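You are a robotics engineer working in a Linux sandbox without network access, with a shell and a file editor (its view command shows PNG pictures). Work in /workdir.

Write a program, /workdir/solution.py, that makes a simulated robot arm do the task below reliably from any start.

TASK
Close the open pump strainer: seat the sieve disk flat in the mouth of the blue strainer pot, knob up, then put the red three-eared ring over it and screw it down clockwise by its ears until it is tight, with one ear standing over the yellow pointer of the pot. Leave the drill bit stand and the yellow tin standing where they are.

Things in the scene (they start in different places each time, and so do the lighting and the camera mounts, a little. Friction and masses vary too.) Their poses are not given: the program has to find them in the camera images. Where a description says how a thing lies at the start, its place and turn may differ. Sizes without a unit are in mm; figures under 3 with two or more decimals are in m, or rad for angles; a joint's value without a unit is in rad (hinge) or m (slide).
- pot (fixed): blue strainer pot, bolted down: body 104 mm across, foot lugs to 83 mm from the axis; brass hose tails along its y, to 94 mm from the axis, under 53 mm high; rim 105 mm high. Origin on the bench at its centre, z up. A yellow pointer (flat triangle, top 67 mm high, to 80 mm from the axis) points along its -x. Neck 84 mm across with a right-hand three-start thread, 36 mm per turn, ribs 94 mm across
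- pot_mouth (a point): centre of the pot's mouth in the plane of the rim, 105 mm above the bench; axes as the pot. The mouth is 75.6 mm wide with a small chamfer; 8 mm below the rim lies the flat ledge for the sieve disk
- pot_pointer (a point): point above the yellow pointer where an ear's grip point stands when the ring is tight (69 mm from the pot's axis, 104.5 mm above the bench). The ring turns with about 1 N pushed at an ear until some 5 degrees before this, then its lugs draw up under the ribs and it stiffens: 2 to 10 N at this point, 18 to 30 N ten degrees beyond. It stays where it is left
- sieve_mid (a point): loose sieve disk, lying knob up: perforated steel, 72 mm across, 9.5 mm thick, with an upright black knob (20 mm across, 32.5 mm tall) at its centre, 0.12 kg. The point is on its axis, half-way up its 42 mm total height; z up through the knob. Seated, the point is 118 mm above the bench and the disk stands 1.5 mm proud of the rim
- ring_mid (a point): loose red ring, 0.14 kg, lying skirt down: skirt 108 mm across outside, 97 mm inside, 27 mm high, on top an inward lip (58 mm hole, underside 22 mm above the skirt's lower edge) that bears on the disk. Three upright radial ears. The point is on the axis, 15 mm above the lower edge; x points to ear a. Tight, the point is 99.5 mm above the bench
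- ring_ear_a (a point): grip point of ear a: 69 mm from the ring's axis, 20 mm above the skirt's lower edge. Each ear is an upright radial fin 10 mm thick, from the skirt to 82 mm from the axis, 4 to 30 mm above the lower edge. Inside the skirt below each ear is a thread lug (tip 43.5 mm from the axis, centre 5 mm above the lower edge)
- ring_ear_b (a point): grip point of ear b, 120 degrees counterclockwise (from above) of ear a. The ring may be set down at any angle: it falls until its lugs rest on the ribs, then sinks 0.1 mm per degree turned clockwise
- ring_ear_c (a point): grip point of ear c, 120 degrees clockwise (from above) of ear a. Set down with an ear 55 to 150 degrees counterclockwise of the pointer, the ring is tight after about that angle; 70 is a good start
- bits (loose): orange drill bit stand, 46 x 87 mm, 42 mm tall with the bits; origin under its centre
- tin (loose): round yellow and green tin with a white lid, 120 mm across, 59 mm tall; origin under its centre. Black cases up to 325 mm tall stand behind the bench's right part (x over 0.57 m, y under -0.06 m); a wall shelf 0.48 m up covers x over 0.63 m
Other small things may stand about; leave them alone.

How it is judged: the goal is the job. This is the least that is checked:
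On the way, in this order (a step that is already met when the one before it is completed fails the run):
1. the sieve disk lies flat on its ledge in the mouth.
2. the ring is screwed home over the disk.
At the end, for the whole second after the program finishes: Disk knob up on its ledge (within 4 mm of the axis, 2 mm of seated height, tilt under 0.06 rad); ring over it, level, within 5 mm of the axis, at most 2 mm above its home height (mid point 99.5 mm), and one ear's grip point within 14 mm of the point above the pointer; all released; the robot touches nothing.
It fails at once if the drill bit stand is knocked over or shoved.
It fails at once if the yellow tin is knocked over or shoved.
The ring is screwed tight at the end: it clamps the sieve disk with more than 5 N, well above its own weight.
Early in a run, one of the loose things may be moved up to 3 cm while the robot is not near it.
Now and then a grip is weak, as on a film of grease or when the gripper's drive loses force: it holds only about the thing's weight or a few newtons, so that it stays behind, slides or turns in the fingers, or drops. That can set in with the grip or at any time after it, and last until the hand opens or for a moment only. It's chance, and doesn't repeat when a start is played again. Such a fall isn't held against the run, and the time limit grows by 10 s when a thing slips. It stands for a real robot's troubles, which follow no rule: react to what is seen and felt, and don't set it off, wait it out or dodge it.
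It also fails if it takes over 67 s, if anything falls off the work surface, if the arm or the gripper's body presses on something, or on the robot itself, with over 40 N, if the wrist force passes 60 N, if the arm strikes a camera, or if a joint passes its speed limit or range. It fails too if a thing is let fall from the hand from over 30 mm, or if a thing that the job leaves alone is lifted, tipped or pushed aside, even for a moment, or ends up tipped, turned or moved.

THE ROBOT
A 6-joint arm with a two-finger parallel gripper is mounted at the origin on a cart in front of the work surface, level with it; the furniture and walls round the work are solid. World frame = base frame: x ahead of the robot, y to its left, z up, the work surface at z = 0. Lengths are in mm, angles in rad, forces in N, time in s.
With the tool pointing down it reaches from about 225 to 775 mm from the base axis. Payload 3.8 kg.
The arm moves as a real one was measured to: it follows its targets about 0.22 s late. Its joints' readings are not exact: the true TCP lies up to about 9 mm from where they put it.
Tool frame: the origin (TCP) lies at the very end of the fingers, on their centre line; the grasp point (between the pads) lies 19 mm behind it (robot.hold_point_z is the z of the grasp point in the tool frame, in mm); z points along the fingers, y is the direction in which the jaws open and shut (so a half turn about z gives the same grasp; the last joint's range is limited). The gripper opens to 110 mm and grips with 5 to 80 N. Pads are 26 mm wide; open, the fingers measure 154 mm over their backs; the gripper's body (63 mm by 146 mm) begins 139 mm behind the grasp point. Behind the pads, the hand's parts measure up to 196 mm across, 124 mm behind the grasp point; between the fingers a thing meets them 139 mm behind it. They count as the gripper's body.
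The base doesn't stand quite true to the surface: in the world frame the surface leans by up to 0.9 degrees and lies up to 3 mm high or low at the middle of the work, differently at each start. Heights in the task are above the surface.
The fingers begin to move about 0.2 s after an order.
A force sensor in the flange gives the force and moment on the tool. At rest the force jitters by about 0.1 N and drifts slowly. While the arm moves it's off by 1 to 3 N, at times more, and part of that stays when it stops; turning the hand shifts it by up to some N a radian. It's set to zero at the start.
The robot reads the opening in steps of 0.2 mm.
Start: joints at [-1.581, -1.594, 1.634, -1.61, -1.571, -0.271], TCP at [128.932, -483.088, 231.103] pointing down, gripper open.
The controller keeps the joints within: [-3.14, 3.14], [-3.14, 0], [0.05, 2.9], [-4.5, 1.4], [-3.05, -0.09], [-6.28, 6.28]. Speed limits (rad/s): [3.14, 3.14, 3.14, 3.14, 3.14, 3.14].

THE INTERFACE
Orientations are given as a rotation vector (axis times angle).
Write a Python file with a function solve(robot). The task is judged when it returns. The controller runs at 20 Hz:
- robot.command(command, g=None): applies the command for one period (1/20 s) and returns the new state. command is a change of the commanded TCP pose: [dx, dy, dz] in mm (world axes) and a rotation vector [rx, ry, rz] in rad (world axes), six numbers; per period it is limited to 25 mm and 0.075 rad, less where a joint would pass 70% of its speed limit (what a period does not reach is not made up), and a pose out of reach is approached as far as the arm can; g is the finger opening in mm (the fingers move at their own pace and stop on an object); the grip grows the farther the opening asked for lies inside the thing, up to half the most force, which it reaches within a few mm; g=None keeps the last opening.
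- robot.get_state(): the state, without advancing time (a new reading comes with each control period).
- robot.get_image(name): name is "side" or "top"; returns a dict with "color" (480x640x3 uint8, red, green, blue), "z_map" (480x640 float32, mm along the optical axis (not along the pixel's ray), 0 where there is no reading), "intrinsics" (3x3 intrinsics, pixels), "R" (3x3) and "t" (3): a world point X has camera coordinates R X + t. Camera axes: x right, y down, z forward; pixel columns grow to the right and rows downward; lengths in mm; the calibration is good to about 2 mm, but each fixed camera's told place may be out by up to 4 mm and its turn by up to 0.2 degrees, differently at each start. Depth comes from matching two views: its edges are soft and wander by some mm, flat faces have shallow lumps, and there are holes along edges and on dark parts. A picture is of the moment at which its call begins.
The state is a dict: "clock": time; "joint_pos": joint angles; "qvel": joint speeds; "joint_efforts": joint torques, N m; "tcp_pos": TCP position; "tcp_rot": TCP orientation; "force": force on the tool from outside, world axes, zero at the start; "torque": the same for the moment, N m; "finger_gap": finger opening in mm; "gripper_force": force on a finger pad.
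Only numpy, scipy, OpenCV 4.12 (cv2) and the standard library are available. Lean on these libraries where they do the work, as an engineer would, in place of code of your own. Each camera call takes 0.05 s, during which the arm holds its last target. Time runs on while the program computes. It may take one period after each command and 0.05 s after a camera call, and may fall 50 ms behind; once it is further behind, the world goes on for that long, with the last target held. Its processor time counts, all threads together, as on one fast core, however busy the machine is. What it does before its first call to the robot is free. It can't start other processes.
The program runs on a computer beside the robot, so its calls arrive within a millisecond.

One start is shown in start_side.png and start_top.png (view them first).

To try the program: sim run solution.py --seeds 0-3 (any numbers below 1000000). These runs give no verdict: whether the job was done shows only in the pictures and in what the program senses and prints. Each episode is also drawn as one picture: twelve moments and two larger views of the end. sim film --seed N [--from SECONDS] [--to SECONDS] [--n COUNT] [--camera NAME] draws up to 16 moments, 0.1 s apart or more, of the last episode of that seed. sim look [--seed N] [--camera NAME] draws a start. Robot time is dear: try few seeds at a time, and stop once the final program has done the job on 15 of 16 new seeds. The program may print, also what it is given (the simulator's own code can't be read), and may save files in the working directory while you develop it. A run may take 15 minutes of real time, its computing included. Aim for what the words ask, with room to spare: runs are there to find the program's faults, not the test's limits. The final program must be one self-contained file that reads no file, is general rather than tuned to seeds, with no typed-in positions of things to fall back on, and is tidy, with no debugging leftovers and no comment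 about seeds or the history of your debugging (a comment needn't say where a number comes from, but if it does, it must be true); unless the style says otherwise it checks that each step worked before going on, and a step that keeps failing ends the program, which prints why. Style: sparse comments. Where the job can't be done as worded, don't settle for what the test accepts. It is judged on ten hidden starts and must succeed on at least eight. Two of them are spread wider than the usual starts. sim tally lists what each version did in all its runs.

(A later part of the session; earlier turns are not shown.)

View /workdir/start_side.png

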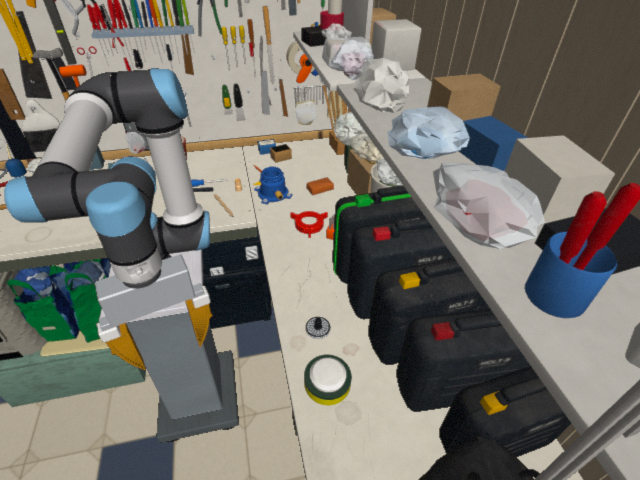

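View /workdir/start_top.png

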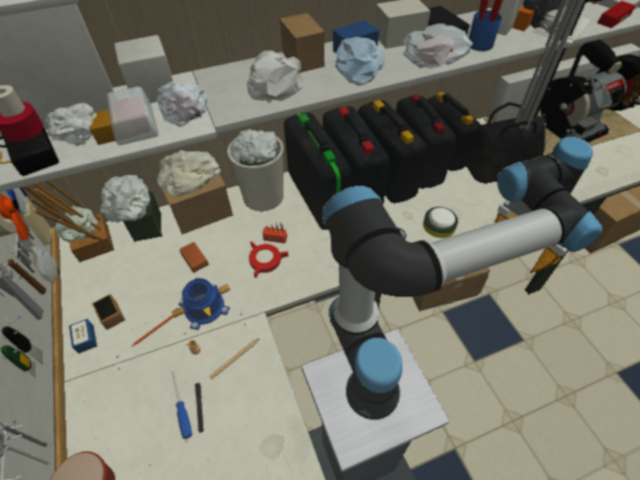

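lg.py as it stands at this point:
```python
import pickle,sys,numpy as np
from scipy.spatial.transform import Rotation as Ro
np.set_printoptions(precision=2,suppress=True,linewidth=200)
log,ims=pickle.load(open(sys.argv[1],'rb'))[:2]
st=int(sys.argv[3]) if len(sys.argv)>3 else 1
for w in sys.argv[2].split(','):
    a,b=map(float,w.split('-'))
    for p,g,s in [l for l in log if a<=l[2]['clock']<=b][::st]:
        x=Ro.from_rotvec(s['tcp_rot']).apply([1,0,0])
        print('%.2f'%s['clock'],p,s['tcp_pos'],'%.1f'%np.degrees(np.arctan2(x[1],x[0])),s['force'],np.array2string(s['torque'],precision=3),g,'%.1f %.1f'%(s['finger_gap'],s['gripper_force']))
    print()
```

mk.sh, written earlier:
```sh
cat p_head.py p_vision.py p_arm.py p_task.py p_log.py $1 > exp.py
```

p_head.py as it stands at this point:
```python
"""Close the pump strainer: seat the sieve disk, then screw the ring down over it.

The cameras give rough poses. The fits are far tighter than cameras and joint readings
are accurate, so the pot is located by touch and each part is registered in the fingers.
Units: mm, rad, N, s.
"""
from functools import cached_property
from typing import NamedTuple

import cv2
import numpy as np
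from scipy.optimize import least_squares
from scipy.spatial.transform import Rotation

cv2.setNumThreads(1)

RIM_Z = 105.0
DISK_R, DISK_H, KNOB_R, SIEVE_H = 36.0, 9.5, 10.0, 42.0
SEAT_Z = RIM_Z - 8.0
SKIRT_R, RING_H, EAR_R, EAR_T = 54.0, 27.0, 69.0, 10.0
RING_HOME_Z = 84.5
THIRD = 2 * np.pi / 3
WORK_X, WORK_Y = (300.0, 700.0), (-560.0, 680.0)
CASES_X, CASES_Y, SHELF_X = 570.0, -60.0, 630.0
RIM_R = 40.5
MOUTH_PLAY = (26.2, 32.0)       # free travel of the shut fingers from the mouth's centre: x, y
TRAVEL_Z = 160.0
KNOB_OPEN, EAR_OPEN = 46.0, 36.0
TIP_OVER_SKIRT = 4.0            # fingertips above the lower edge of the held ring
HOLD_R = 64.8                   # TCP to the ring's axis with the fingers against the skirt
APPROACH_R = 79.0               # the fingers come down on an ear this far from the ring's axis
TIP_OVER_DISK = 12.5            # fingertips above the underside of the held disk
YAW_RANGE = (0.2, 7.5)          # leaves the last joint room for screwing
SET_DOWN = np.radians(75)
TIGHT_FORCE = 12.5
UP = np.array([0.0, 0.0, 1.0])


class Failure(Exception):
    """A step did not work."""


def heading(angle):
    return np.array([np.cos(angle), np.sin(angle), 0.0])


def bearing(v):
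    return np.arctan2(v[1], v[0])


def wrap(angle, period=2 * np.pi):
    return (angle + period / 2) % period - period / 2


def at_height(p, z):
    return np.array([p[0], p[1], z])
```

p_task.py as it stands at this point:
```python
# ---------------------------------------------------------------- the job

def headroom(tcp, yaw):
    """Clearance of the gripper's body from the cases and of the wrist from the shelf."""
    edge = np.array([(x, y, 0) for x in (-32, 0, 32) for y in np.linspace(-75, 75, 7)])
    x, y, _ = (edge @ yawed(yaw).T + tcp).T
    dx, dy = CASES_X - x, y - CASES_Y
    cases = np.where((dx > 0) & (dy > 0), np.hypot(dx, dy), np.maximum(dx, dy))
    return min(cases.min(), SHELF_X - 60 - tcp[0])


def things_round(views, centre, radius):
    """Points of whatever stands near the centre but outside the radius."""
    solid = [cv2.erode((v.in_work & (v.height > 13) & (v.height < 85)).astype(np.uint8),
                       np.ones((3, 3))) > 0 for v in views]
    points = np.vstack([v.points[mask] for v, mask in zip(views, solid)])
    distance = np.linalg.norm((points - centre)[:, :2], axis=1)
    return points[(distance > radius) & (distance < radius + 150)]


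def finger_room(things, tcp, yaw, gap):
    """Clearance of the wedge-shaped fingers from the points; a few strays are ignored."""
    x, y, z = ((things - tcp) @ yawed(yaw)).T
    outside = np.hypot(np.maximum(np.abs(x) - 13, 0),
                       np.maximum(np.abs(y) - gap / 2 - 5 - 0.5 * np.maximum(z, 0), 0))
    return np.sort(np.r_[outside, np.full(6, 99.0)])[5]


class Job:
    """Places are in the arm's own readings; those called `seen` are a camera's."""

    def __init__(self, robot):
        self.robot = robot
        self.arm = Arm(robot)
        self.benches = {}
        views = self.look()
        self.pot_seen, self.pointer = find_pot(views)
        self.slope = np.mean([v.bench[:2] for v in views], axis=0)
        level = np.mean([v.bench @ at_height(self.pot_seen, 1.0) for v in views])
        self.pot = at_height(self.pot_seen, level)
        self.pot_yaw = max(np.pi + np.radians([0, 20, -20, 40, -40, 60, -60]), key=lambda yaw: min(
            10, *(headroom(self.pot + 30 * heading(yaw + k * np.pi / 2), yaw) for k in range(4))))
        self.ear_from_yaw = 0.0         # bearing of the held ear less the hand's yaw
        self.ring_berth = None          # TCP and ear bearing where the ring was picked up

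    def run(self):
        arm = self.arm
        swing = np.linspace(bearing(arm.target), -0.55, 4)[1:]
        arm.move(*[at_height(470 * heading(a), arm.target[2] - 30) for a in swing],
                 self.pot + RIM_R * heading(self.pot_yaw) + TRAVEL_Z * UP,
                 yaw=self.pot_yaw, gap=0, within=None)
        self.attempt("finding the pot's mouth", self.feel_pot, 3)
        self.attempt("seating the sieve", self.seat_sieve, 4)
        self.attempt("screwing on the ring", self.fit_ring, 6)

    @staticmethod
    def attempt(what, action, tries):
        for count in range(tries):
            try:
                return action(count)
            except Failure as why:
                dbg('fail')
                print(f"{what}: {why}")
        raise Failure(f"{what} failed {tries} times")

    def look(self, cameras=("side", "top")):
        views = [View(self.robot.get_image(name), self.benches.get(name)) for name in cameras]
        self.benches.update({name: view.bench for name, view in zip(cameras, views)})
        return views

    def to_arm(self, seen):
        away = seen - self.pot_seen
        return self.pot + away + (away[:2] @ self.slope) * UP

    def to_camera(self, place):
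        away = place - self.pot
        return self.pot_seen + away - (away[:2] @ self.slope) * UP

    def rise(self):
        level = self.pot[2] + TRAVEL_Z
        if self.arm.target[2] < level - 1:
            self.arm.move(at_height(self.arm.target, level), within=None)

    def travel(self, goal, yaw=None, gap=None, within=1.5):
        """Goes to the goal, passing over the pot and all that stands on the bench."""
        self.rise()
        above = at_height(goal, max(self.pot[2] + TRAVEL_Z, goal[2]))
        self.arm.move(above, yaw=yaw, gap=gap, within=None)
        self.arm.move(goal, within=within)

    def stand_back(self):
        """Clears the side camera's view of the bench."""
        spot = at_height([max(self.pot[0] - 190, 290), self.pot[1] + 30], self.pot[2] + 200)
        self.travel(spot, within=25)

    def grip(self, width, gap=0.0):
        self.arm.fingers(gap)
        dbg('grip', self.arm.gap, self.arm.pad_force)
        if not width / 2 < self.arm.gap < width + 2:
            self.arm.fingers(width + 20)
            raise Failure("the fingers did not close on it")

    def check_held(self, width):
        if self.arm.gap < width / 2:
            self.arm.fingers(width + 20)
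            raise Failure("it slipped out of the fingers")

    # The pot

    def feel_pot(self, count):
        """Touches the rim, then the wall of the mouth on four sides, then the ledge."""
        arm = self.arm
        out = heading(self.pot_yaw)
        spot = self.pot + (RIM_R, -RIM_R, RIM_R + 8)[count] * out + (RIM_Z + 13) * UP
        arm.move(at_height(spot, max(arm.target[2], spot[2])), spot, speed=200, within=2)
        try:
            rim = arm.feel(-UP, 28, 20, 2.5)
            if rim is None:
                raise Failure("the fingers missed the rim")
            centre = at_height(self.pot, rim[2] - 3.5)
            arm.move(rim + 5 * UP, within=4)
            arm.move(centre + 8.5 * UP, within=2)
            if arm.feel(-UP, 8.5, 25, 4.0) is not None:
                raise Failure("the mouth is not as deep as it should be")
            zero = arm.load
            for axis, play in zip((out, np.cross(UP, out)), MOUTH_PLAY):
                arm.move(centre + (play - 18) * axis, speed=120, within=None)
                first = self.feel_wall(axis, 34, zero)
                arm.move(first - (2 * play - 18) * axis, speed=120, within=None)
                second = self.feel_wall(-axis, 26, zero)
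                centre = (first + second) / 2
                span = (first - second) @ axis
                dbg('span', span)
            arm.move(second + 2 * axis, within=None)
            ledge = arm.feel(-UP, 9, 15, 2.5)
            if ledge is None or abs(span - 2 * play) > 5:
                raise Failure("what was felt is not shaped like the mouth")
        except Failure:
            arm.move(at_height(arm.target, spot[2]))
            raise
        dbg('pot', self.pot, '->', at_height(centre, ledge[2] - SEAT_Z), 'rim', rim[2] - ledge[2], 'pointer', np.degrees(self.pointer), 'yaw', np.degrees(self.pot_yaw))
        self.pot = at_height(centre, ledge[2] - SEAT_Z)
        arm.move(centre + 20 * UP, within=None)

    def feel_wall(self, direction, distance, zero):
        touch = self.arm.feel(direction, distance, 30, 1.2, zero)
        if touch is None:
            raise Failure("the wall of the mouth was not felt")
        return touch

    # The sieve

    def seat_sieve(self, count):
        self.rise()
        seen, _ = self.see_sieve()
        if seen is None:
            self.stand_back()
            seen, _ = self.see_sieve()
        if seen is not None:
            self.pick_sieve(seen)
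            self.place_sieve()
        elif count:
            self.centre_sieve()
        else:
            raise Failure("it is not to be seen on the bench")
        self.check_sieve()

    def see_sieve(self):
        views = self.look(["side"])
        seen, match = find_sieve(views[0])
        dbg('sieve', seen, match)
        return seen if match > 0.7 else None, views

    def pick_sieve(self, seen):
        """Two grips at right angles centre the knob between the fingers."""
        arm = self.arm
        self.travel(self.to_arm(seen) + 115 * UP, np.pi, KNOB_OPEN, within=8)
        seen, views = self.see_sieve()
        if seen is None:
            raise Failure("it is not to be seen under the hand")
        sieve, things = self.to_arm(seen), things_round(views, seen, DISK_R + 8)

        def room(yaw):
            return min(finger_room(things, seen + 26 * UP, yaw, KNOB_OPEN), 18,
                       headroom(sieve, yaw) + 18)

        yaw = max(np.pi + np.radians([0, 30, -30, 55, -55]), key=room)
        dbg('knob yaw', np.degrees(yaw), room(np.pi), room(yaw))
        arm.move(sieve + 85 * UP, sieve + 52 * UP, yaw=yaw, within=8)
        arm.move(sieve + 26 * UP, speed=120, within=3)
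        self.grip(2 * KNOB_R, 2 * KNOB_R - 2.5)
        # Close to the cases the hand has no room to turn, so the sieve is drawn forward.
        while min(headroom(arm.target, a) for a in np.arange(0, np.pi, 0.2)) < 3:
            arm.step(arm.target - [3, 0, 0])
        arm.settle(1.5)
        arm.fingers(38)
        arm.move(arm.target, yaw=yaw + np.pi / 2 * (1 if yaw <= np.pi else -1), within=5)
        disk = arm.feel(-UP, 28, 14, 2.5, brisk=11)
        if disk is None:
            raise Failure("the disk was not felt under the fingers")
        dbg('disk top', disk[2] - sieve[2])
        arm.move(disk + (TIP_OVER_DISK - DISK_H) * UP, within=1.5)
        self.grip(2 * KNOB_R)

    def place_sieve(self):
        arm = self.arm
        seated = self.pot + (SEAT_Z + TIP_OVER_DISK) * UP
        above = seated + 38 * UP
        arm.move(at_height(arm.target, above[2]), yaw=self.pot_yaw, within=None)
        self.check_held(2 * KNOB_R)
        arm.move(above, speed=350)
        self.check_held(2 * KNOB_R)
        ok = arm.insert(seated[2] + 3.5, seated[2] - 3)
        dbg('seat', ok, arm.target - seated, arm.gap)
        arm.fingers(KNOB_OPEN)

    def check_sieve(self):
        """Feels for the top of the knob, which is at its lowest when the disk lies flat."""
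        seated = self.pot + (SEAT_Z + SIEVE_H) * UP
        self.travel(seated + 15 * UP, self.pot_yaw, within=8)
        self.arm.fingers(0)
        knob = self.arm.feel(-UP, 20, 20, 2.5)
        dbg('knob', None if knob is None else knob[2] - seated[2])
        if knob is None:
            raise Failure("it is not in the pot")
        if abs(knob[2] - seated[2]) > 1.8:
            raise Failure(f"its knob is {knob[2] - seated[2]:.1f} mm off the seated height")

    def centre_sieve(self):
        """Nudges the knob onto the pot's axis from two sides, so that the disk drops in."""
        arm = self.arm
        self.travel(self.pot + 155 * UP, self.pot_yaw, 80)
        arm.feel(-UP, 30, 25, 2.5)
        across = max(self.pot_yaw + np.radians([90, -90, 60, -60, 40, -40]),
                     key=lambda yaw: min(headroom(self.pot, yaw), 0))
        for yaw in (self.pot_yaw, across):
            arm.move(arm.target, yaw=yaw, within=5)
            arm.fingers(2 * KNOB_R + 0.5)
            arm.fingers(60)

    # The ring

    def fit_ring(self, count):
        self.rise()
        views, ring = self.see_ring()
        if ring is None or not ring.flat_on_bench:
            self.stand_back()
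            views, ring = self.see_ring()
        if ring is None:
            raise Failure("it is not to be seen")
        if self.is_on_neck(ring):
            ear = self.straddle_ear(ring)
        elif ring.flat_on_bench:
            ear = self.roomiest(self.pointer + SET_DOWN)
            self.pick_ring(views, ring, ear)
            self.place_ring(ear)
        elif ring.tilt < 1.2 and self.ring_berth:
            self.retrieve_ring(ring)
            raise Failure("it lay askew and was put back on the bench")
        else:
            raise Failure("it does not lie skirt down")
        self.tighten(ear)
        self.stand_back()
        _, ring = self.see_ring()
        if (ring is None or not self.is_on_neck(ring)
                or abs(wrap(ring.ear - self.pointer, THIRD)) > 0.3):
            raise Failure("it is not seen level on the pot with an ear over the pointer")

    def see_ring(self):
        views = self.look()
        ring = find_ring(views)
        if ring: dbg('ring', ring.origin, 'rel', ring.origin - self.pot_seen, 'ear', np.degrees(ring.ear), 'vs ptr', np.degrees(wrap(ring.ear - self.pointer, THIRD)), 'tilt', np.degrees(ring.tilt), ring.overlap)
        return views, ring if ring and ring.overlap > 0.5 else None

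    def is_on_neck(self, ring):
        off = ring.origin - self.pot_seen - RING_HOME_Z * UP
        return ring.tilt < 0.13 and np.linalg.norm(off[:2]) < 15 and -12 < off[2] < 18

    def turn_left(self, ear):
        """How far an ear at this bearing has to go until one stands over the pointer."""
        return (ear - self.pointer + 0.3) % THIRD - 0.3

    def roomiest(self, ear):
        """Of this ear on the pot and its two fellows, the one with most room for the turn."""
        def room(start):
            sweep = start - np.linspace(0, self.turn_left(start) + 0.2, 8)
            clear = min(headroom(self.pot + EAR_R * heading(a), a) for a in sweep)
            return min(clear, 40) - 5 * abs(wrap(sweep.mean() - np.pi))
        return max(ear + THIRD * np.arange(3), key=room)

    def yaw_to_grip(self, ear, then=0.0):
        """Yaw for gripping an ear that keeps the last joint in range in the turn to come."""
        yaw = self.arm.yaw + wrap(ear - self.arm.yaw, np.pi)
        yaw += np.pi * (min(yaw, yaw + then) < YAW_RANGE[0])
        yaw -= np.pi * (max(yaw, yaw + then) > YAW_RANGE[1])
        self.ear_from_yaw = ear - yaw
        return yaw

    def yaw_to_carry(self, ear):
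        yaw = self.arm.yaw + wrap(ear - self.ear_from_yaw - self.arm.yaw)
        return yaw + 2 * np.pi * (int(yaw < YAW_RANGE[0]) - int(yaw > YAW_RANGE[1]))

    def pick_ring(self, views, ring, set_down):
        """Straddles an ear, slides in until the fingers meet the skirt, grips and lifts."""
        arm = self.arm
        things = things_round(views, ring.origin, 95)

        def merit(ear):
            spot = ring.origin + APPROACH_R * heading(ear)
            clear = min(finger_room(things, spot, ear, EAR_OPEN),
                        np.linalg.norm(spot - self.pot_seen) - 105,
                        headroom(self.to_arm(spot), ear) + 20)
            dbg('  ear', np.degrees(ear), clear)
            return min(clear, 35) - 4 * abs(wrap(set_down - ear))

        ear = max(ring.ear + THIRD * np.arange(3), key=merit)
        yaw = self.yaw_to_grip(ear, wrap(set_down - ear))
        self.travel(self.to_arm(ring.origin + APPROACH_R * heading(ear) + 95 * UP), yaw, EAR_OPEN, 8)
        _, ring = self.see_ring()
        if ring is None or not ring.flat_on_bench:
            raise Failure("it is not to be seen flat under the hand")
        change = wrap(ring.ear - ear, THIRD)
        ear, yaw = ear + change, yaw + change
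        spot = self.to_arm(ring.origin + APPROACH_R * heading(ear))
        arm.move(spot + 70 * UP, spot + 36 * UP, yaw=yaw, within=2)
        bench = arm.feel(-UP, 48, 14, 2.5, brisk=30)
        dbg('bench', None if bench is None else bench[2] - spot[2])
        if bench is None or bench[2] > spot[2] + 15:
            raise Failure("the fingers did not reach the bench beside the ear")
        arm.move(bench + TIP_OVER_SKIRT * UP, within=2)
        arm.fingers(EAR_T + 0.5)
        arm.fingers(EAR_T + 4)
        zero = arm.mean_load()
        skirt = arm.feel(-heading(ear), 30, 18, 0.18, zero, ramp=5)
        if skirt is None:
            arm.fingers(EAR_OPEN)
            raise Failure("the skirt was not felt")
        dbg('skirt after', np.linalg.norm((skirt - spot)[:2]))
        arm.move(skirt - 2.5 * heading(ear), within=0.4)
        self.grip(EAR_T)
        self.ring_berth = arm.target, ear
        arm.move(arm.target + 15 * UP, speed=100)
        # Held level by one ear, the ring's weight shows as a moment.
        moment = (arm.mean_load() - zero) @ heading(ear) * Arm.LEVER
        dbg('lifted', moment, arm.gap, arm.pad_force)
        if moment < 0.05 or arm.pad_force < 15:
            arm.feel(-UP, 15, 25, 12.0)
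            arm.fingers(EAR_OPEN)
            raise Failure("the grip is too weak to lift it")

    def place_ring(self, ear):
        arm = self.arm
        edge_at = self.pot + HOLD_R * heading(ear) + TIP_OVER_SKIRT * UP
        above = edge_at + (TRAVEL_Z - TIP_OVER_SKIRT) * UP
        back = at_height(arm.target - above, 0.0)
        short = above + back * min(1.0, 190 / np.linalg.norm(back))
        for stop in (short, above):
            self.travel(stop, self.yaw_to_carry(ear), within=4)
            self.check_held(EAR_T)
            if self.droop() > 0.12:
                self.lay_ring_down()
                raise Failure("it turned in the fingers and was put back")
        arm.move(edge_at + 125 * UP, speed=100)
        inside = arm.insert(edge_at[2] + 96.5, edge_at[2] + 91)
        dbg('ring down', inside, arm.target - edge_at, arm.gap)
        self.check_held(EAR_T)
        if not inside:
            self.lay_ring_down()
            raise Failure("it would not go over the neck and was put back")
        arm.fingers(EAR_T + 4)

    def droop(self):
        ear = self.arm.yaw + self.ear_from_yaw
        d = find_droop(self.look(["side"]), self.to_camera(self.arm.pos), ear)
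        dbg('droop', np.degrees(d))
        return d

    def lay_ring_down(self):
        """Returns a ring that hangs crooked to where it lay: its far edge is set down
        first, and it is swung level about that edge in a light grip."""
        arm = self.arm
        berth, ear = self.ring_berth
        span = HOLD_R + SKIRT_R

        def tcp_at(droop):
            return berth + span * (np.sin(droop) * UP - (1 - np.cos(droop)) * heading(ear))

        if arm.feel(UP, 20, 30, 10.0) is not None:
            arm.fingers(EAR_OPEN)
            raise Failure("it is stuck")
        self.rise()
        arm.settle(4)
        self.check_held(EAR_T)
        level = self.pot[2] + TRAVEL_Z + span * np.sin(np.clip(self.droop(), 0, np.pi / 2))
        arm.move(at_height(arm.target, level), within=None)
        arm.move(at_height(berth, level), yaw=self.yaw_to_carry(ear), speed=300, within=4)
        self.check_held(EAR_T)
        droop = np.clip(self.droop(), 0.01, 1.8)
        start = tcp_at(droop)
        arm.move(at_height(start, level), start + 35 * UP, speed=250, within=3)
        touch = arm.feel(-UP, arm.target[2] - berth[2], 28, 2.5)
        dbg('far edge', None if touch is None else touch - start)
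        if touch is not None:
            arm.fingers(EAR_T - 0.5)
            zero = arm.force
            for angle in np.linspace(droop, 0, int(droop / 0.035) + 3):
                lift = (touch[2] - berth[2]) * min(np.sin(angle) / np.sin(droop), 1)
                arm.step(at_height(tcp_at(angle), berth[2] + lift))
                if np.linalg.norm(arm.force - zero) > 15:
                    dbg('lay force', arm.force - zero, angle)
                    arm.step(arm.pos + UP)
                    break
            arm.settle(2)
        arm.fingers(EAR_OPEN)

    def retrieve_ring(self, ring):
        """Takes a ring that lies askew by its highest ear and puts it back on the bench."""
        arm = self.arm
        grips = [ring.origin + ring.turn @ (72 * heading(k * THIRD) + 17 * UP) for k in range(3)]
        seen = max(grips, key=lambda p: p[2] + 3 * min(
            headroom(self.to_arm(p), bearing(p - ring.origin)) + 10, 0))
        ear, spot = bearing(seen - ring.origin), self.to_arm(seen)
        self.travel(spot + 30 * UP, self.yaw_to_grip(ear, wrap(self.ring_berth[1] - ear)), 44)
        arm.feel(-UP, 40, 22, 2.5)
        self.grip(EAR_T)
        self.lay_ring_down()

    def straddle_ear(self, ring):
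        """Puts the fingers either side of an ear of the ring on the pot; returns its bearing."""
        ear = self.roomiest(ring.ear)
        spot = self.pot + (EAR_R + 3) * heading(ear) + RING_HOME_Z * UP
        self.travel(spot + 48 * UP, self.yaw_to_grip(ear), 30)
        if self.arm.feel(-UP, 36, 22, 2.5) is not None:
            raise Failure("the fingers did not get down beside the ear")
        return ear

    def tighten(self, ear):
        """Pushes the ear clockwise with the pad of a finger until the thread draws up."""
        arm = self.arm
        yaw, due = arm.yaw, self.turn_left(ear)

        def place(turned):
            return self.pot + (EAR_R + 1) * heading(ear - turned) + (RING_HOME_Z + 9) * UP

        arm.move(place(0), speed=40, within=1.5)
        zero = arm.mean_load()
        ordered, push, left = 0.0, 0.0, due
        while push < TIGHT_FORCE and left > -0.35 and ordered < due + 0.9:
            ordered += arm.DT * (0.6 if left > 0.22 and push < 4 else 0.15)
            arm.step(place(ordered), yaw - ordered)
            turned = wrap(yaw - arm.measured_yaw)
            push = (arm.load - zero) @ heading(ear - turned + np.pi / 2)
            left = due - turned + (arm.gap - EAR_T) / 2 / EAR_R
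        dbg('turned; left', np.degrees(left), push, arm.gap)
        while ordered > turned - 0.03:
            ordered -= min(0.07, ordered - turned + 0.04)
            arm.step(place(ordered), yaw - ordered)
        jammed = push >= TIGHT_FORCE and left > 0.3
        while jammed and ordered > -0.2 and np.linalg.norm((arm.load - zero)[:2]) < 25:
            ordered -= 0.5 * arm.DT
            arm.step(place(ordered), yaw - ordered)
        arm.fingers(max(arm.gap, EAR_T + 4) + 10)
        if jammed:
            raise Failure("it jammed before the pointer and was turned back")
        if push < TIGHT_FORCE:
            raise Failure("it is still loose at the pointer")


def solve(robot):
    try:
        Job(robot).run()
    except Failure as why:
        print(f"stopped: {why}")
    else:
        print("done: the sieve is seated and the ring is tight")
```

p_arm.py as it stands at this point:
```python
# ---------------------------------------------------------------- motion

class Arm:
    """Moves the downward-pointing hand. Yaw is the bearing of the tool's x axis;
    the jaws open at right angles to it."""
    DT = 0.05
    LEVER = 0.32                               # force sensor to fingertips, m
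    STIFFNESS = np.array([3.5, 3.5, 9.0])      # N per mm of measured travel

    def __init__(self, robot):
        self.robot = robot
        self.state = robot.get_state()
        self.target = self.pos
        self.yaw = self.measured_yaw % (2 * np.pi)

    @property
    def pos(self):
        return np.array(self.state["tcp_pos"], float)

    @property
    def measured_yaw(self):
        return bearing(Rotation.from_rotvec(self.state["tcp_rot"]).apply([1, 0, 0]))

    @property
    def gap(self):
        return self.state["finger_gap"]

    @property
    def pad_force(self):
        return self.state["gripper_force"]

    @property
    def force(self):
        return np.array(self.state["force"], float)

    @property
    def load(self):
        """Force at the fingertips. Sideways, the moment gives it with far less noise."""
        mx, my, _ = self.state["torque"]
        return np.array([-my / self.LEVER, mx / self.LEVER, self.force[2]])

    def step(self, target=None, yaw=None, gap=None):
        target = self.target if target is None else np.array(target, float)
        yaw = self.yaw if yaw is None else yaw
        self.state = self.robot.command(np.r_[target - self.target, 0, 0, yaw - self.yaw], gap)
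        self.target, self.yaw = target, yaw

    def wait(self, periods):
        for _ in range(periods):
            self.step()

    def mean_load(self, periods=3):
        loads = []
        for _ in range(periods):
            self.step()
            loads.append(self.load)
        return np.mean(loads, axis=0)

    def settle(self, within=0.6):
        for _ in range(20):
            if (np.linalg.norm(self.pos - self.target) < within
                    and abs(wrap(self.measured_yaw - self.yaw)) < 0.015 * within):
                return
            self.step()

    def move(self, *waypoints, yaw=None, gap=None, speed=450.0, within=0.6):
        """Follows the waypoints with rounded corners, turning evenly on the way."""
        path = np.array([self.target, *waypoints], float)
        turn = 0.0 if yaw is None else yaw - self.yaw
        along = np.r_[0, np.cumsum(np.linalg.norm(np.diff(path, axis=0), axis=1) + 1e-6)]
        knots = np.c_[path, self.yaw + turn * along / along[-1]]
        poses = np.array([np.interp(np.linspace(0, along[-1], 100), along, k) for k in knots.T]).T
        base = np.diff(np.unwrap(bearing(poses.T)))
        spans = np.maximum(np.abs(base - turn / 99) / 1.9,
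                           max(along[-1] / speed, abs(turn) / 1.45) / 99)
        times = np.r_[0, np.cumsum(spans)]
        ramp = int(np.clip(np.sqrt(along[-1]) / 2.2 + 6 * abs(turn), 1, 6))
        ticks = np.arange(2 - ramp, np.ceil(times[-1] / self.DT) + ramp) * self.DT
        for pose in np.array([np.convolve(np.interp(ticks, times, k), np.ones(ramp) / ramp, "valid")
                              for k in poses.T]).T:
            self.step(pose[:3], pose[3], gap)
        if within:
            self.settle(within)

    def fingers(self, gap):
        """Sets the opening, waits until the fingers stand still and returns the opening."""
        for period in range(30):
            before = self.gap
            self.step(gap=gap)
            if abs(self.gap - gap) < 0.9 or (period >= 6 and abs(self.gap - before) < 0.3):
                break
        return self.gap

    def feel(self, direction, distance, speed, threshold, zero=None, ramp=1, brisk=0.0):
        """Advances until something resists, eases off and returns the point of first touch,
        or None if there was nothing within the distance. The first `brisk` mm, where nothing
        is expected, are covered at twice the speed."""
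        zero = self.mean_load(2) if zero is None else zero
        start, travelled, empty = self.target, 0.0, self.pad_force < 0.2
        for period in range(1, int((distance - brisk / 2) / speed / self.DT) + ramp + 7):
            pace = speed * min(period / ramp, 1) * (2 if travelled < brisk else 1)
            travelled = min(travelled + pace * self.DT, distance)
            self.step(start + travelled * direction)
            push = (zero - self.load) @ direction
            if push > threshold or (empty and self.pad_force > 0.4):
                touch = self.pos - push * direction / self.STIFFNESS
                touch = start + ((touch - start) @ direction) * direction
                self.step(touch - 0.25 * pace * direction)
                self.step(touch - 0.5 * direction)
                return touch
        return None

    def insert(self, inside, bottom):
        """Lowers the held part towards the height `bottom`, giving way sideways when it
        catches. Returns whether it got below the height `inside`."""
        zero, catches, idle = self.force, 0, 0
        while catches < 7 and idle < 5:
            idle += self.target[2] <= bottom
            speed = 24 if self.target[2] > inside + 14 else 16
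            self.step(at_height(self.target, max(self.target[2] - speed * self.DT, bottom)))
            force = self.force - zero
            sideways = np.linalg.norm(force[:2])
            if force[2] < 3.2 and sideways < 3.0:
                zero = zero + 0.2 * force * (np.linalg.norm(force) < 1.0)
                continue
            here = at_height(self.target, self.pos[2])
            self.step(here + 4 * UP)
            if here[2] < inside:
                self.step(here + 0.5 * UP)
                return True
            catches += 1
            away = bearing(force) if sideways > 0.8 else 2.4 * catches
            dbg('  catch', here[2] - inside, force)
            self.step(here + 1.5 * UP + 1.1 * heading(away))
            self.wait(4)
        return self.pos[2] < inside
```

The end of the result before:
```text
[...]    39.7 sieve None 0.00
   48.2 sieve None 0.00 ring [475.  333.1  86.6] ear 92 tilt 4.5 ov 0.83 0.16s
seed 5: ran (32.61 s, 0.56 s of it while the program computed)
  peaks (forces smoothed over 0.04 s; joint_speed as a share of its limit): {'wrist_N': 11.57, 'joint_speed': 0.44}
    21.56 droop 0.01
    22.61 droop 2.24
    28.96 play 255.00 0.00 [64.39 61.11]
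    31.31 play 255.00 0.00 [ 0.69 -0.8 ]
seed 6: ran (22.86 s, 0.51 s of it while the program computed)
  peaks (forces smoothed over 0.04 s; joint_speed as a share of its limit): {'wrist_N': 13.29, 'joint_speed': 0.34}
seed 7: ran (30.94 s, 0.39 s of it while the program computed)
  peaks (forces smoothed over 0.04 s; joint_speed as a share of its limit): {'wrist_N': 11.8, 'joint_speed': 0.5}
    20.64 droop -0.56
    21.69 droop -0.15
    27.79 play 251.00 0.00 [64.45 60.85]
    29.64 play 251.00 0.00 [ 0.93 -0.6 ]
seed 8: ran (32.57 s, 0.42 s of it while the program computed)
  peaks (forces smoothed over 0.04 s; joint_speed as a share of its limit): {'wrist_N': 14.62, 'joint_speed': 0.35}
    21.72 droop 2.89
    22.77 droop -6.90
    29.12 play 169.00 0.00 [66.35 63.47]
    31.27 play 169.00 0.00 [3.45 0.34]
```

```bash
cd /workdir; sim run exp.py --seeds 6; python3 lg.py data/r2931_9909.pkl 15-20 | awk 'NR%1==0' | tail -75; cp keep/* data/
```

```text
seed 6: ran (31.7 s, 0.35 s of it while the program computed)
  peaks (forces smoothed over 0.04 s; joint_speed as a share of its limit): {'wrist_N': 13.03, 'joint_speed': 0.46}
  printed:
    8.45 span 52.48
    11.05 span 63.55
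    11.70 pot [489.21 298.69   4.34] -> [480.92 300.85   0.34] rim 6.32 pointer 186.00 yaw 180.00
    12.24 ring [537.94 116.15   0.  ] rel [  48.73 -182.54    0.  ] ear 58.98 vs ptr -7.02 tilt 0.00 0.83
    12.24   ear 58.98 11.04
    12.24   ear 178.98 51.11
    12.24   ear 298.98 22.07
    13.70 ring [539.75 116.41   0.  ] rel [  50.53 -182.28    0.  ] ear 58.77 vs ptr -7.23 tilt 0.00 0.83
    16.25 bench 0.31
    18.55 skirt after 14.09
    19.30 grip 7.81 40.04
    20.05 lifted 0.10 7.81 40.18
    22.05 droop 0.83
    22.85 droop 0.65
    28.95 play 261.00 0.00 [64.39 60.85]
    30.40 play 261.00 0.00 [1.32 0.31]
    done: the sieve is seated and the ring is tight
    /workdir/data/r2931_9909.pkl
seed 6 drawn, picture: /workdir/pics/film_23_6.png
1 run
16.35 [452.47 120.26   4.63] [452.5  120.26   0.81] 178.8 [-3.81 -0.77 -0.03] [-0.027  0.188  0.087] None 36.1 0.0
16.40 [452.47 120.26   4.63] [452.47 120.26   1.71] 178.8 [-3.1  -1.05  0.25] [-0.036  0.151  0.071] None 36.1 0.0
16.45 [452.47 120.26   4.63] [452.51 120.25   2.6 ] 178.8 [-3.13 -0.94  0.42] [-0.031  0.139  0.085] None 36.1 0.0
16.50 [452.47 120.26   4.63] [452.53 120.26   3.28] 178.8 [-3.29 -0.71 -0.05] [-0.035  0.141  0.07 ] None 36.1 0.0
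16.55 [452.47 120.26   4.63] [452.53 120.26   3.75] 178.8 [-3.02 -0.8   0.15] [-0.033  0.149  0.072] 10.5 36.1 0.0
16.60 [452.47 120.26   4.63] [452.52 120.26   4.06] 178.8 [-3.06 -0.72 -0.34] [-0.039  0.146  0.082] 10.5 36.1 0.0
16.65 [452.47 120.26   4.63] [452.51 120.26   4.26] 178.8 [-2.88 -1.02 -0.21] [-0.036  0.144  0.061] 10.5 36.1 0.0
16.70 [452.47 120.26   4.63] [452.5  120.26   4.4 ] 178.8 [-3.02 -0.88 -0.41] [-0.029  0.143  0.065] 10.5 36.1 0.0
16.75 [452.47 120.26   4.63] [452.53 120.25   4.49] 178.8 [-2.98 -1.01 -0.27] [-0.038  0.136  0.054] 10.5 27.0 0.0
16.80 [452.47 120.26   4.63] [452.51 120.26   4.55] 178.8 [-3.23 -0.88 -0.2 ] [-0.039  0.144  0.063] 10.5 16.4 0.0
16.85 [452.47 120.26   4.63] [452.5  120.26   4.58] 178.8 [-3.   -0.83 -0.08] [-0.047  0.143  0.059] 10.5 12.5 0.0
16.90 [452.47 120.26   4.63] [452.49 120.28   4.59] 178.8 [-3.1 -0.7 -0.2] [0.06  0.149 0.068] 10.5 11.2 0.1
16.95 [452.47 120.26   4.63] [452.49 120.29   4.61] 178.8 [-3.24 -0.6  -0.27] [0.031 0.147 0.059] 14.0 10.8 0.1
17.00 [452.47 120.26   4.63] [452.48 120.28   4.61] 178.8 [-3.08 -0.69 -0.4 ] [0.033 0.15  0.067] 14.0 10.6 0.1
17.05 [452.47 120.26   4.63] [452.47 120.29   4.6 ] 178.8 [-3.16 -0.62 -0.33] [0.033 0.146 0.062] 14.0 10.6 0.1
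17.10 [452.47 120.26   4.63] [452.47 120.28   4.6 ] 178.8 [-3.14 -0.69 -0.57] [0.027 0.145 0.073] 14.0 10.6 0.1
17.15 [452.47 120.26   4.63] [452.48 120.27   4.62] 178.8 [-3.13 -0.8  -0.39] [-0.039  0.137  0.065] 14.0 12.8 0.0
17.20 [452.47 120.26   4.63] [452.48 120.26   4.62] 178.8 [-3.14 -0.97 -0.36] [-0.04   0.143  0.067] 14.0 13.6 0.0
17.25 [452.47 120.26   4.63] [452.48 120.25   4.62] 178.8 [-3.02 -0.82 -0.23] [-0.034  0.148  0.064] None 13.8 0.0
17.30 [452.47 120.26   4.63] [452.48 120.26   4.62] 178.8 [-3.27 -0.81 -0.09] [-0.039  0.152  0.069] None 13.9 0.0
17.35 [452.47 120.26   4.63] [452.49 120.25   4.62] 178.8 [-3.2  -0.86 -0.42] [-0.037  0.144  0.062] None 13.9 0.0
17.40 [452.65 120.25   4.63] [452.49 120.26   4.63] 178.8 [-3.17 -0.96 -0.32] [-0.036  0.15   0.065] None 13.9 0.0
17.45 [453.01 120.24   4.63] [452.5  120.25   4.63] 178.8 [-3.27 -0.92 -0.41] [-0.043  0.154  0.068] None 13.9 0.0
17.50 [453.55 120.23   4.63] [452.55 120.26   4.62] 178.8 [-2.96 -0.63 -0.43] [-0.034  0.153  0.069] None 13.9 0.0
17.55 [454.27 120.22   4.63] [452.72 120.26   4.62] 178.8 [-3.08 -0.76 -0.5 ] [-0.029  0.162  0.074] None 13.9 0.0
17.60 [455.17 120.2    4.63] [452.98 120.25   4.62] 178.8 [-3.56 -0.99 -0.41] [-0.039  0.172  0.079] None 13.9 0.0
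17.65 [456.07 120.18   4.63] [453.4  120.24   4.62] 178.8 [-3.81 -0.77 -0.51] [-0.039  0.177  0.077] None 13.9 0.0
17.70 [456.97 120.16   4.63] [453.95 120.23   4.63] 178.8 [-3.28 -0.64 -0.71] [-0.039  0.175  0.084] None 13.9 0.0
17.75 [457.87 120.14   4.63] [454.62 120.21   4.62] 178.8 [-3.26 -0.92 -0.25] [-0.028  0.157  0.084] None 13.9 0.0
17.80 [458.77 120.12   4.63] [455.37 120.19   4.64] 178.8 [-3.28 -0.97 -0.17] [-0.036  0.158  0.076] None 13.9 0.0
17.85 [459.67 120.1    4.63] [456.16 120.17   4.63] 178.8 [-3.67 -0.73 -0.19] [-0.032  0.156  0.084] None 13.9 0.0
17.90 [460.57 120.08   4.63] [457.   120.16   4.63] 178.8 [-3.43 -1.21  0.36] [-0.017  0.145  0.077] None 13.9 0.0
17.95 [461.47 120.06   4.63] [457.85 120.15   4.63] 178.8 [-3.77 -0.69 -0.15] [-0.027  0.162  0.076] None 13.9 0.0
18.00 [462.37 120.04   4.63] [458.73 120.12   4.64] 178.8 [-4.05 -0.85 -0.18] [-0.035  0.17   0.084] None 13.9 0.0
18.05 [463.27 120.02   4.63] [459.62 120.11   4.63] 178.8 [-3.6  -0.61 -0.12] [-0.032  0.167  0.089] None 13.9 0.0
18.10 [464.17 120.     4.63] [460.49 120.08   4.62] 178.8 [-3.46 -1.15 -0.06] [-0.027  0.162  0.089] None 13.9 0.0
18.15 [465.07 119.98   4.63] [461.4  120.06   4.63] 178.8 [-3.51 -1.01 -0.13] [-0.026  0.158  0.088] None 13.9 0.0
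18.20 [465.97 119.97   4.63] [462.27 120.05   4.62] 178.8 [-3.75 -0.79  0.33] [-0.01   0.15   0.087] None 13.9 0.0
18.25 [466.87 119.95   4.63] [463.19 120.02   4.63] 178.8 [-3.85 -0.99  0.07] [-0.012  0.15   0.088] None 13.9 0.0
18.30 [467.77 119.93   4.63] [464.1  120.     4.64] 178.8 [-3.65 -0.95  0.47] [-0.017  0.155  0.086] None 13.9 0.0
18.35 [468.67 119.91   4.63] [464.99 119.98   4.63] 178.8 [-3.93 -1.05  0.47] [-0.024  0.157  0.082] None 13.9 0.0
18.40 [469.57 119.89   4.63] [465.88 119.97   4.63] 178.8 [-3.41 -0.89  0.54] [-0.012  0.153  0.083] None 13.9 0.0
18.45 [470.47 119.87   4.63] [466.78 119.95   4.63] 178.8 [-4.21 -0.81  0.51] [-0.016  0.397  0.082] None 13.9 0.5
18.50 [462.06 120.05   4.63] [467.61 119.92   4.6 ] 178.8 [-4.07 -0.79  0.8 ] [-0.02   0.285  0.079] None 13.9 0.3
18.55 [466.06 119.96   4.63] [467.84 119.9    4.62] 178.8 [-2.58 -0.86  0.02] [-0.033  0.021  0.086] None 13.9 0.0
18.60 [469.06 119.9    4.63] [467.05 119.92   4.6 ] 178.8 [-3.64 -0.59 -0.18] [-0.017  0.228  0.086] None 13.9 0.0
18.65 [469.06 119.9    4.63] [466.76 119.96   4.58] 178.8 [-4.09 -0.72 -0.05] [-0.013  0.24   0.086] None 13.9 0.0
18.70 [469.06 119.9    4.63] [467.2  119.95   4.63] 178.8 [-3.53 -0.82  0.18] [-0.037  0.157  0.08 ] None 13.9 0.0
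18.75 [469.06 119.9    4.63] [467.72 119.95   4.63] 178.8 [-3.33 -0.73  0.  ] [-0.032  0.14   0.074] None 13.9 0.0
18.80 [469.06 119.9    4.63] [468.11 119.92   4.62] 178.8 [-3.94 -0.57  0.42] [-0.018  0.281  0.076] None 13.9 0.2
18.85 [469.06 119.9    4.63] [468.4  119.92   4.61] 178.8 [-4.28 -0.88  0.43] [-0.039  0.325  0.07 ] None 13.9 0.3
18.90 [469.06 119.9    4.63] [468.6  119.91   4.61] 178.8 [-4.19 -0.98  0.3 ] [-0.035  0.336  0.079] None 13.9 0.3
18.95 [469.06 119.9    4.63] [468.74 119.9    4.6 ] 178.8 [-4.31 -0.76  0.41] [-0.035  0.34   0.077] None 13.9 0.3
19.00 [469.06 119.9    4.63] [468.83 119.9    4.59] 178.8 [-4.41 -1.    0.19] [-0.034  0.34   0.079] 0.0 13.9 0.3
19.05 [469.06 119.9    4.63] [468.9  119.91   4.6 ] 178.8 [-4.23 -0.71  0.08] [-0.042  0.35   0.073] 0.0 13.9 0.3
19.10 [469.06 119.9    4.63] [468.92 119.91   4.59] 178.8 [-4.15 -0.89  0.23] [-0.032  0.335  0.074] 0.0 13.9 0.3
19.15 [469.06 119.9    4.63] [468.95 119.9    4.6 ] 178.8 [-4.31 -0.72  0.34] [-0.036  0.334  0.072] 0.0 13.9 0.3
19.20 [469.06 119.9    4.63] [469.   119.91   4.61] 178.8 [-4.42 -0.93  1.72] [0.071 0.316 0.086] 0.0 8.0 40.0
19.25 [469.06 119.9    4.63] [469.05 119.91   4.66] 178.8 [-4.29 -0.9   1.27] [0.031 0.376 0.097] 0.0 7.8 40.0
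19.30 [469.06 119.9    4.63] [469.05 119.92   4.66] 178.8 [-4.19 -0.92  1.25] [0.024 0.367 0.097] 0.0 7.8 40.0
19.35 [469.06 119.9    9.63] [469.06 119.91   4.68] 178.8 [-4.13 -1.05  1.1 ] [0.037 0.328 0.092] None 7.8 40.0
19.40 [469.06 119.9   14.63] [468.98 119.95   5.02] 178.8 [-3.3  -0.59 -1.34] [0.088 0.119 0.087] None 7.8 40.1
19.45 [469.06 119.9   19.63] [468.78 119.92   6.29] 178.8 [-3.37 -1.14 -2.15] [-0.029  0.278  0.076] None 7.8 40.2
19.50 [469.06 119.9   19.63] [468.74 119.89   8.66] 178.8 [-3.59 -0.22 -2.3 ] [-0.035  0.283  0.087] None 7.8 40.2
19.55 [469.06 119.9   19.63] [468.89 119.91  11.61] 178.8 [-3.01 -1.03 -1.35] [-0.03   0.236  0.063] None 7.8 40.2
19.60 [469.06 119.9   19.63] [469.03 119.9   14.13] 178.8 [-3.14 -1.16 -0.3 ] [-0.042  0.236  0.072] None 7.8 40.2
19.65 [469.06 119.9   19.63] [469.06 119.9   15.96] 178.8 [-3.34 -0.58 -1.05] [-0.036  0.256  0.068] None 7.8 40.2
19.70 [469.06 119.9   19.63] [469.04 119.91  17.2 ] 178.8 [-3.32 -0.62 -0.94] [-0.033  0.252  0.072] None 7.8 40.2
19.75 [469.06 119.9   19.63] [469.02 119.91  18.03] 178.8 [-3.26 -0.69 -1.14] [-0.017  0.247  0.067] None 7.8 40.2
19.80 [469.06 119.9   19.63] [468.98 119.91  18.56] 178.8 [-3.06 -0.7  -1.65] [-0.017  0.258  0.08 ] None 7.8 40.2
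19.85 [469.06 119.9   19.63] [468.96 119.91  18.9 ] 178.8 [-3.36 -0.66 -1.34] [-0.019  0.249  0.072] None 7.8 40.2
19.90 [469.06 119.9   19.63] [468.94 119.91  19.12] 178.8 [-3.44 -0.7  -1.38] [-0.017  0.244  0.083] None 7.8 40.2
19.95 [469.06 119.9   19.63] [468.94 119.91  19.26] 178.8 [-3.23 -0.56 -1.53] [-0.024  0.242  0.082] None 7.8 40.2
20.00 [469.06 119.9   19.63] [468.95 119.92  19.35] 178.8 [-3.17 -0.44 -1.28] [-0.021  0.247  0.078] None 7.8 40.2
```

```bash
cd /workdir; sim tally | tail -30; python3 - <<'E'
h=open('p_head.py').read().replace("HOLD_R = 64.8","HOLD_R = 63.8")
open('p_head.py','w').write(h)
s=open('p_task.py').read()
s=s.replace("if self.droop() > 0.12:","if self.droop() > 0.15:")
s=s.replace('''        arm.move(skirt - 2.5 * heading(ear), within=0.4)
        self.grip(EAR_T)''','''        arm.move(skirt - 2.5 * heading(ear), within=0.6)
        arm.fingers(EAR_T + 0.5)
        self.grip(EAR_T)''')
open('p_task.py','w').write(s)
s=open('p_arm.py').read()
s=s.replace("if force[2] < 3.2 and sideways < 3.0:","if force[2] < 3.2 + 0.8 * catches and sideways < 3.0 + 0.3 * catches:")
open('p_arm.py','w').write(s)
E
cat > e4.py <<'E'
# test harness: disturb the first ring carry. MODE=(trigger, gap, periods)
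_step=Arm.step; S={'n':0,'done':False}
def step(self,target=None,yaw=None,gap=None):
    trig,g,n=MODE
    if not S['done'] and self.pad_force>30 and trig(self) or 0<S['n']:
        S['n']+=1; gap=g
        if S['n']==1: dbg('DISTURB',self.pos)
        if S['n']>n: gap=0; S['n']=0; S['done']=True
    _step(self,target,yaw,gap)
Arm.step=step
_i=Job.__init__
def ini(s,r):
    global J; J=s; _i(s,r)
Job.__init__=ini
ring_high=lambda a:a.gap<12 and a.pos[2]>140
ring_pot=lambda a:a.gap<12 and a.pos[2]<135 and a.pos[2]>100 and np.linalg.norm((a.pos-J.pot)[:2])<70
sieve_mid=lambda a:a.gap>12 and a.pos[2]>100 and np.linalg.norm((a.pos-J.pot)[:2])<260
sieve_pot=lambda a:a.gap>12 and a.pos[2]>100 and np.linalg.norm((a.pos-J.pot)[:2])<22
E
t(){ (cat e4.py; echo "MODE=$1") > e5.py; sh mk.sh e5.py; sim run exp.py --seeds $2 | grep -vE "span|  ear|knob yaw|disk top"; }
t "(ring_high,10.2,8)" 9; t "(ring_pot,10.4,30)" 10
```

```text
version 1, cap.py: 2 runs, on seeds 0-1; peak wrist force 0 N, highest fall 0 mm, largest shift of a thing to be left alone 1 mm
version 2, exp.py: 1 runs, on seeds 1; peak wrist force 60 N, highest fall 0 mm, largest shift of a thing to be left alone 1 mm
version 3, exp.py: 1 runs, on seeds 1; peak wrist force 11 N, highest fall 0 mm, largest shift of a thing to be left alone 1 mm
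version 4, exp.py: 1 runs, on seeds 1; peak wrist force 15 N, highest fall 0 mm, largest shift of a thing to be left alone 1 mm
version 5, exp.py: 1 runs, on seeds 1; peak wrist force 19 N, highest fall 0 mm, largest shift of a thing to be left alone 1 mm
version 6, exp.py: 1 runs, on seeds 1; peak wrist force 12 N, highest fall 0 mm, largest shift of a thing to be left alone 1 mm
version 7, exp.py: 1 runs, on seeds 1; peak wrist force 22 N, highest fall 0 mm, largest shift of a thing to be left alone 1 mm
version 8, exp.py: 4 runs, on seeds 2-5; peak wrist force 26 N, highest fall 3 mm, largest shift of a thing to be left alone 1 mm
version 9, exp.py: 4 runs, on seeds 5-8; peak wrist force 41 N, highest fall 0 mm, largest shift of a thing to be left alone 1 mm
version 10, exp.py: 2 runs, on seeds 6-7; peak wrist force 16 N, highest fall 0 mm, largest shift of a thing to be left alone 1 mm
version 11, exp.py: 5 runs, on seeds 5-8; peak wrist force 15 N, highest fall 0 mm, largest shift of a thing to be left alone 1 mm
The program as it stands hasn't run.
seed 9: stopped at 67.00 s: out of time (67.0 s, 1.41 s of it while the program computed)
  peaks (forces smoothed over 0.04 s; joint_speed as a share of its limit): {'wrist_N': 23.9, 'joint_speed': 0.51}
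  printed:
    11.55 pot [472.04 334.88  -1.62] -> [467.03 341.18  -5.7 ] rim 6.41 pointer 210.00 yaw 180.00
    11.90 sieve [ 423.56 -152.      0.  ] 0.9591531
    13.77 sieve [ 423.7  -153.19    0.  ] 0.9498067
    15.27 grip 17.86 5.15
    18.82 grip 16.74 39.99
    24.52 seat True [0.   0.   1.01] 16.74
    27.07 knob -0.01
    27.38 ring [514. 130.   0.] rel [  41.96 -204.88    0.  ] ear 48.00 vs ptr -42.00 tilt 0.00 0.78
    28.82 ring [512.71 131.9    0.  ] rel [  40.67 -202.98    0.  ] ear 49.41 vs ptr -40.59 tilt 0.00 0.72
    31.32 bench 0.63
    33.62 skirt after 15.01
    34.62 grip 7.81 39.98
    35.38 lifted 0.12 7.81 39.98
    36.08 DISTURB [447.89 152.78 142.9 ]
    36.38 droop -1.09
    37.83 fail
    screwing on the ring: it slipped out of the fingers
    38.06 ring [452.43 169.69   0.  ] rel [ -19.62 -165.19    0.  ] ear 36.40 vs ptr -53.60 tilt 0.00 0.77
    39.40 ring [450.38 171.63   0.  ] rel [ -21.66 -163.25    0.  ] ear 37.78 vs ptr -52.22 tilt 0.00 0.76
    41.90 bench 0.86
    44.15 skirt after 14.17
    45.15 grip 7.81 39.97
    45.90 lifted 0.12 7.81 39.98
    46.80 droop 0.01
    47.75 droop -0.31
    50.60 ring down True [ 0.  0. 91.] 7.81
    54.35 turned; left -0.54 12.95 14.14
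    56.01 ring [469.18 341.81  88.62] rel [-2.86  6.93 88.62] ear 93.37 vs ptr 3.37 tilt 12.76 0.82
    56.01 fail
    screwing on the ring: it is not seen level on the pot with an ear over the pointer
    56.22 ring [471.16 334.21  90.54] rel [-0.88 -0.67 90.54] ear 88.76 vs ptr -1.24 tilt 3.19 0.82
    56.57 ring [470.98 339.65  88.34] rel [-1.06  4.77 88.34] ear 91.70 vs ptr 1.70 tilt 10.11 0.81
    61.42 grip 8.00 39.69
    62.17 fail
    screwing on the ring: it is stuck
    62.72 ring [470.39 335.72  90.22] rel [-1.65  0.84 90.22] ear 88.95 vs ptr -1.05 tilt 11.13 0.79
    63.61 ring [468.75 342.97  86.26] rel [-3.29  8.09 86.26] ear 95.46 vs ptr 5.46 tilt 4.67 0.82
    /workdir/data/r3070_9799.pkl
seed 9 drawn, picture: /workdir/pics/film_24_9.png
1 run
seed 10: stopped at 77.00 s: out of time (77.0 s, 1.42 s of it while the program computed)
  peaks (forces smoothed over 0.04 s; joint_speed as a share of its limit): {'wrist_N': 16.71, 'joint_speed': 0.58}
  printed:
    10.77 pot [511.11  -2.25   2.13] -> [512.55   2.46  -1.41] rim 6.06 pointer 172.00 yaw 160.00
    11.24 sieve None 0.00
    12.24 sieve None 0.00
    12.24 fail
    seating the sieve: it is not to be seen on the bench
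    12.38 sieve None 0.00
    12.63 sieve None 0.00
    22.23 knob None
    22.23 fail
    seating the sieve: it is not in the pot
    22.53 sieve None 0.00
    23.48 sieve [ 482.8  -209.12    0.  ] 0.98189545
    24.95 sieve [ 482.69 -209.29    0.  ] 0.9829203
    26.45 grip 17.86 5.35
    30.00 grip 16.74 39.99
    35.00 seat True [0.   0.   3.64] 14.88
    37.55 knob -0.49
    37.86 ring [467.07 300.06   0.  ] rel [-44.04 302.32   0.  ] ear 84.63 vs ptr 32.63 tilt 0.00 0.72
    39.54 ring [467.18 300.38   0.  ] rel [-43.93 302.63   0.  ] ear 83.57 vs ptr 31.57 tilt 0.00 0.70
    42.14 bench -0.72
    43.94 skirt after 6.06
    44.94 grip 7.63 39.96
    45.69 lifted 0.10 7.63 40.10
    47.39 droop 1.05
    48.44 droop 6.46
    48.94 DISTURB [487.49 -56.23 133.7 ]
    50.59   catch 5.15 [0.35 0.24 3.54]
    51.29   catch 3.62 [-1.54 -1.48  8.96]
    51.89   catch 3.54 [-1.03 -0.81  8.91]
    52.49   catch 3.46 [ 0.33 -0.7   7.94]
    52.84   catch 4.86 [ 4.95  1.72 -0.02]
    53.54   catch 3.37 [-0.37 -0.24  8.78]
    54.14   catch 3.36 [-1.02 -2.15  9.19]
    54.39 ring down False [ -3.27  -0.46 101.36] 6.70
    55.99 droop 1.07
    57.74 droop 1.70
    60.09 far edge [0.  0.  8.1]
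    61.24 fail
    screwing on the ring: it would not go over the neck and was put back
    62.00 ring [472.1  301.84   0.  ] rel [-39.01 304.09   0.  ] ear 83.09 vs ptr 31.09 tilt 0.00 0.71
    62.82 ring [471.28 300.92   0.  ] rel [-39.83 303.17   0.  ] ear 83.39 vs ptr 31.39 tilt 0.00 0.69
    65.42 bench -0.73
    67.27 skirt after 6.90
    68.27 grip 7.63 39.96
    69.02 lifted 0.10 7.63 40.08
    70.72 droop 4.80
    71.82 droop -1.80
    74.67 ring down True [ 0.  0. 91.] 7.63
    /workdir/data/r3036_9617.pkl
seed 10 drawn, picture: /workdir/pics/film_25_10.png
1 run
```

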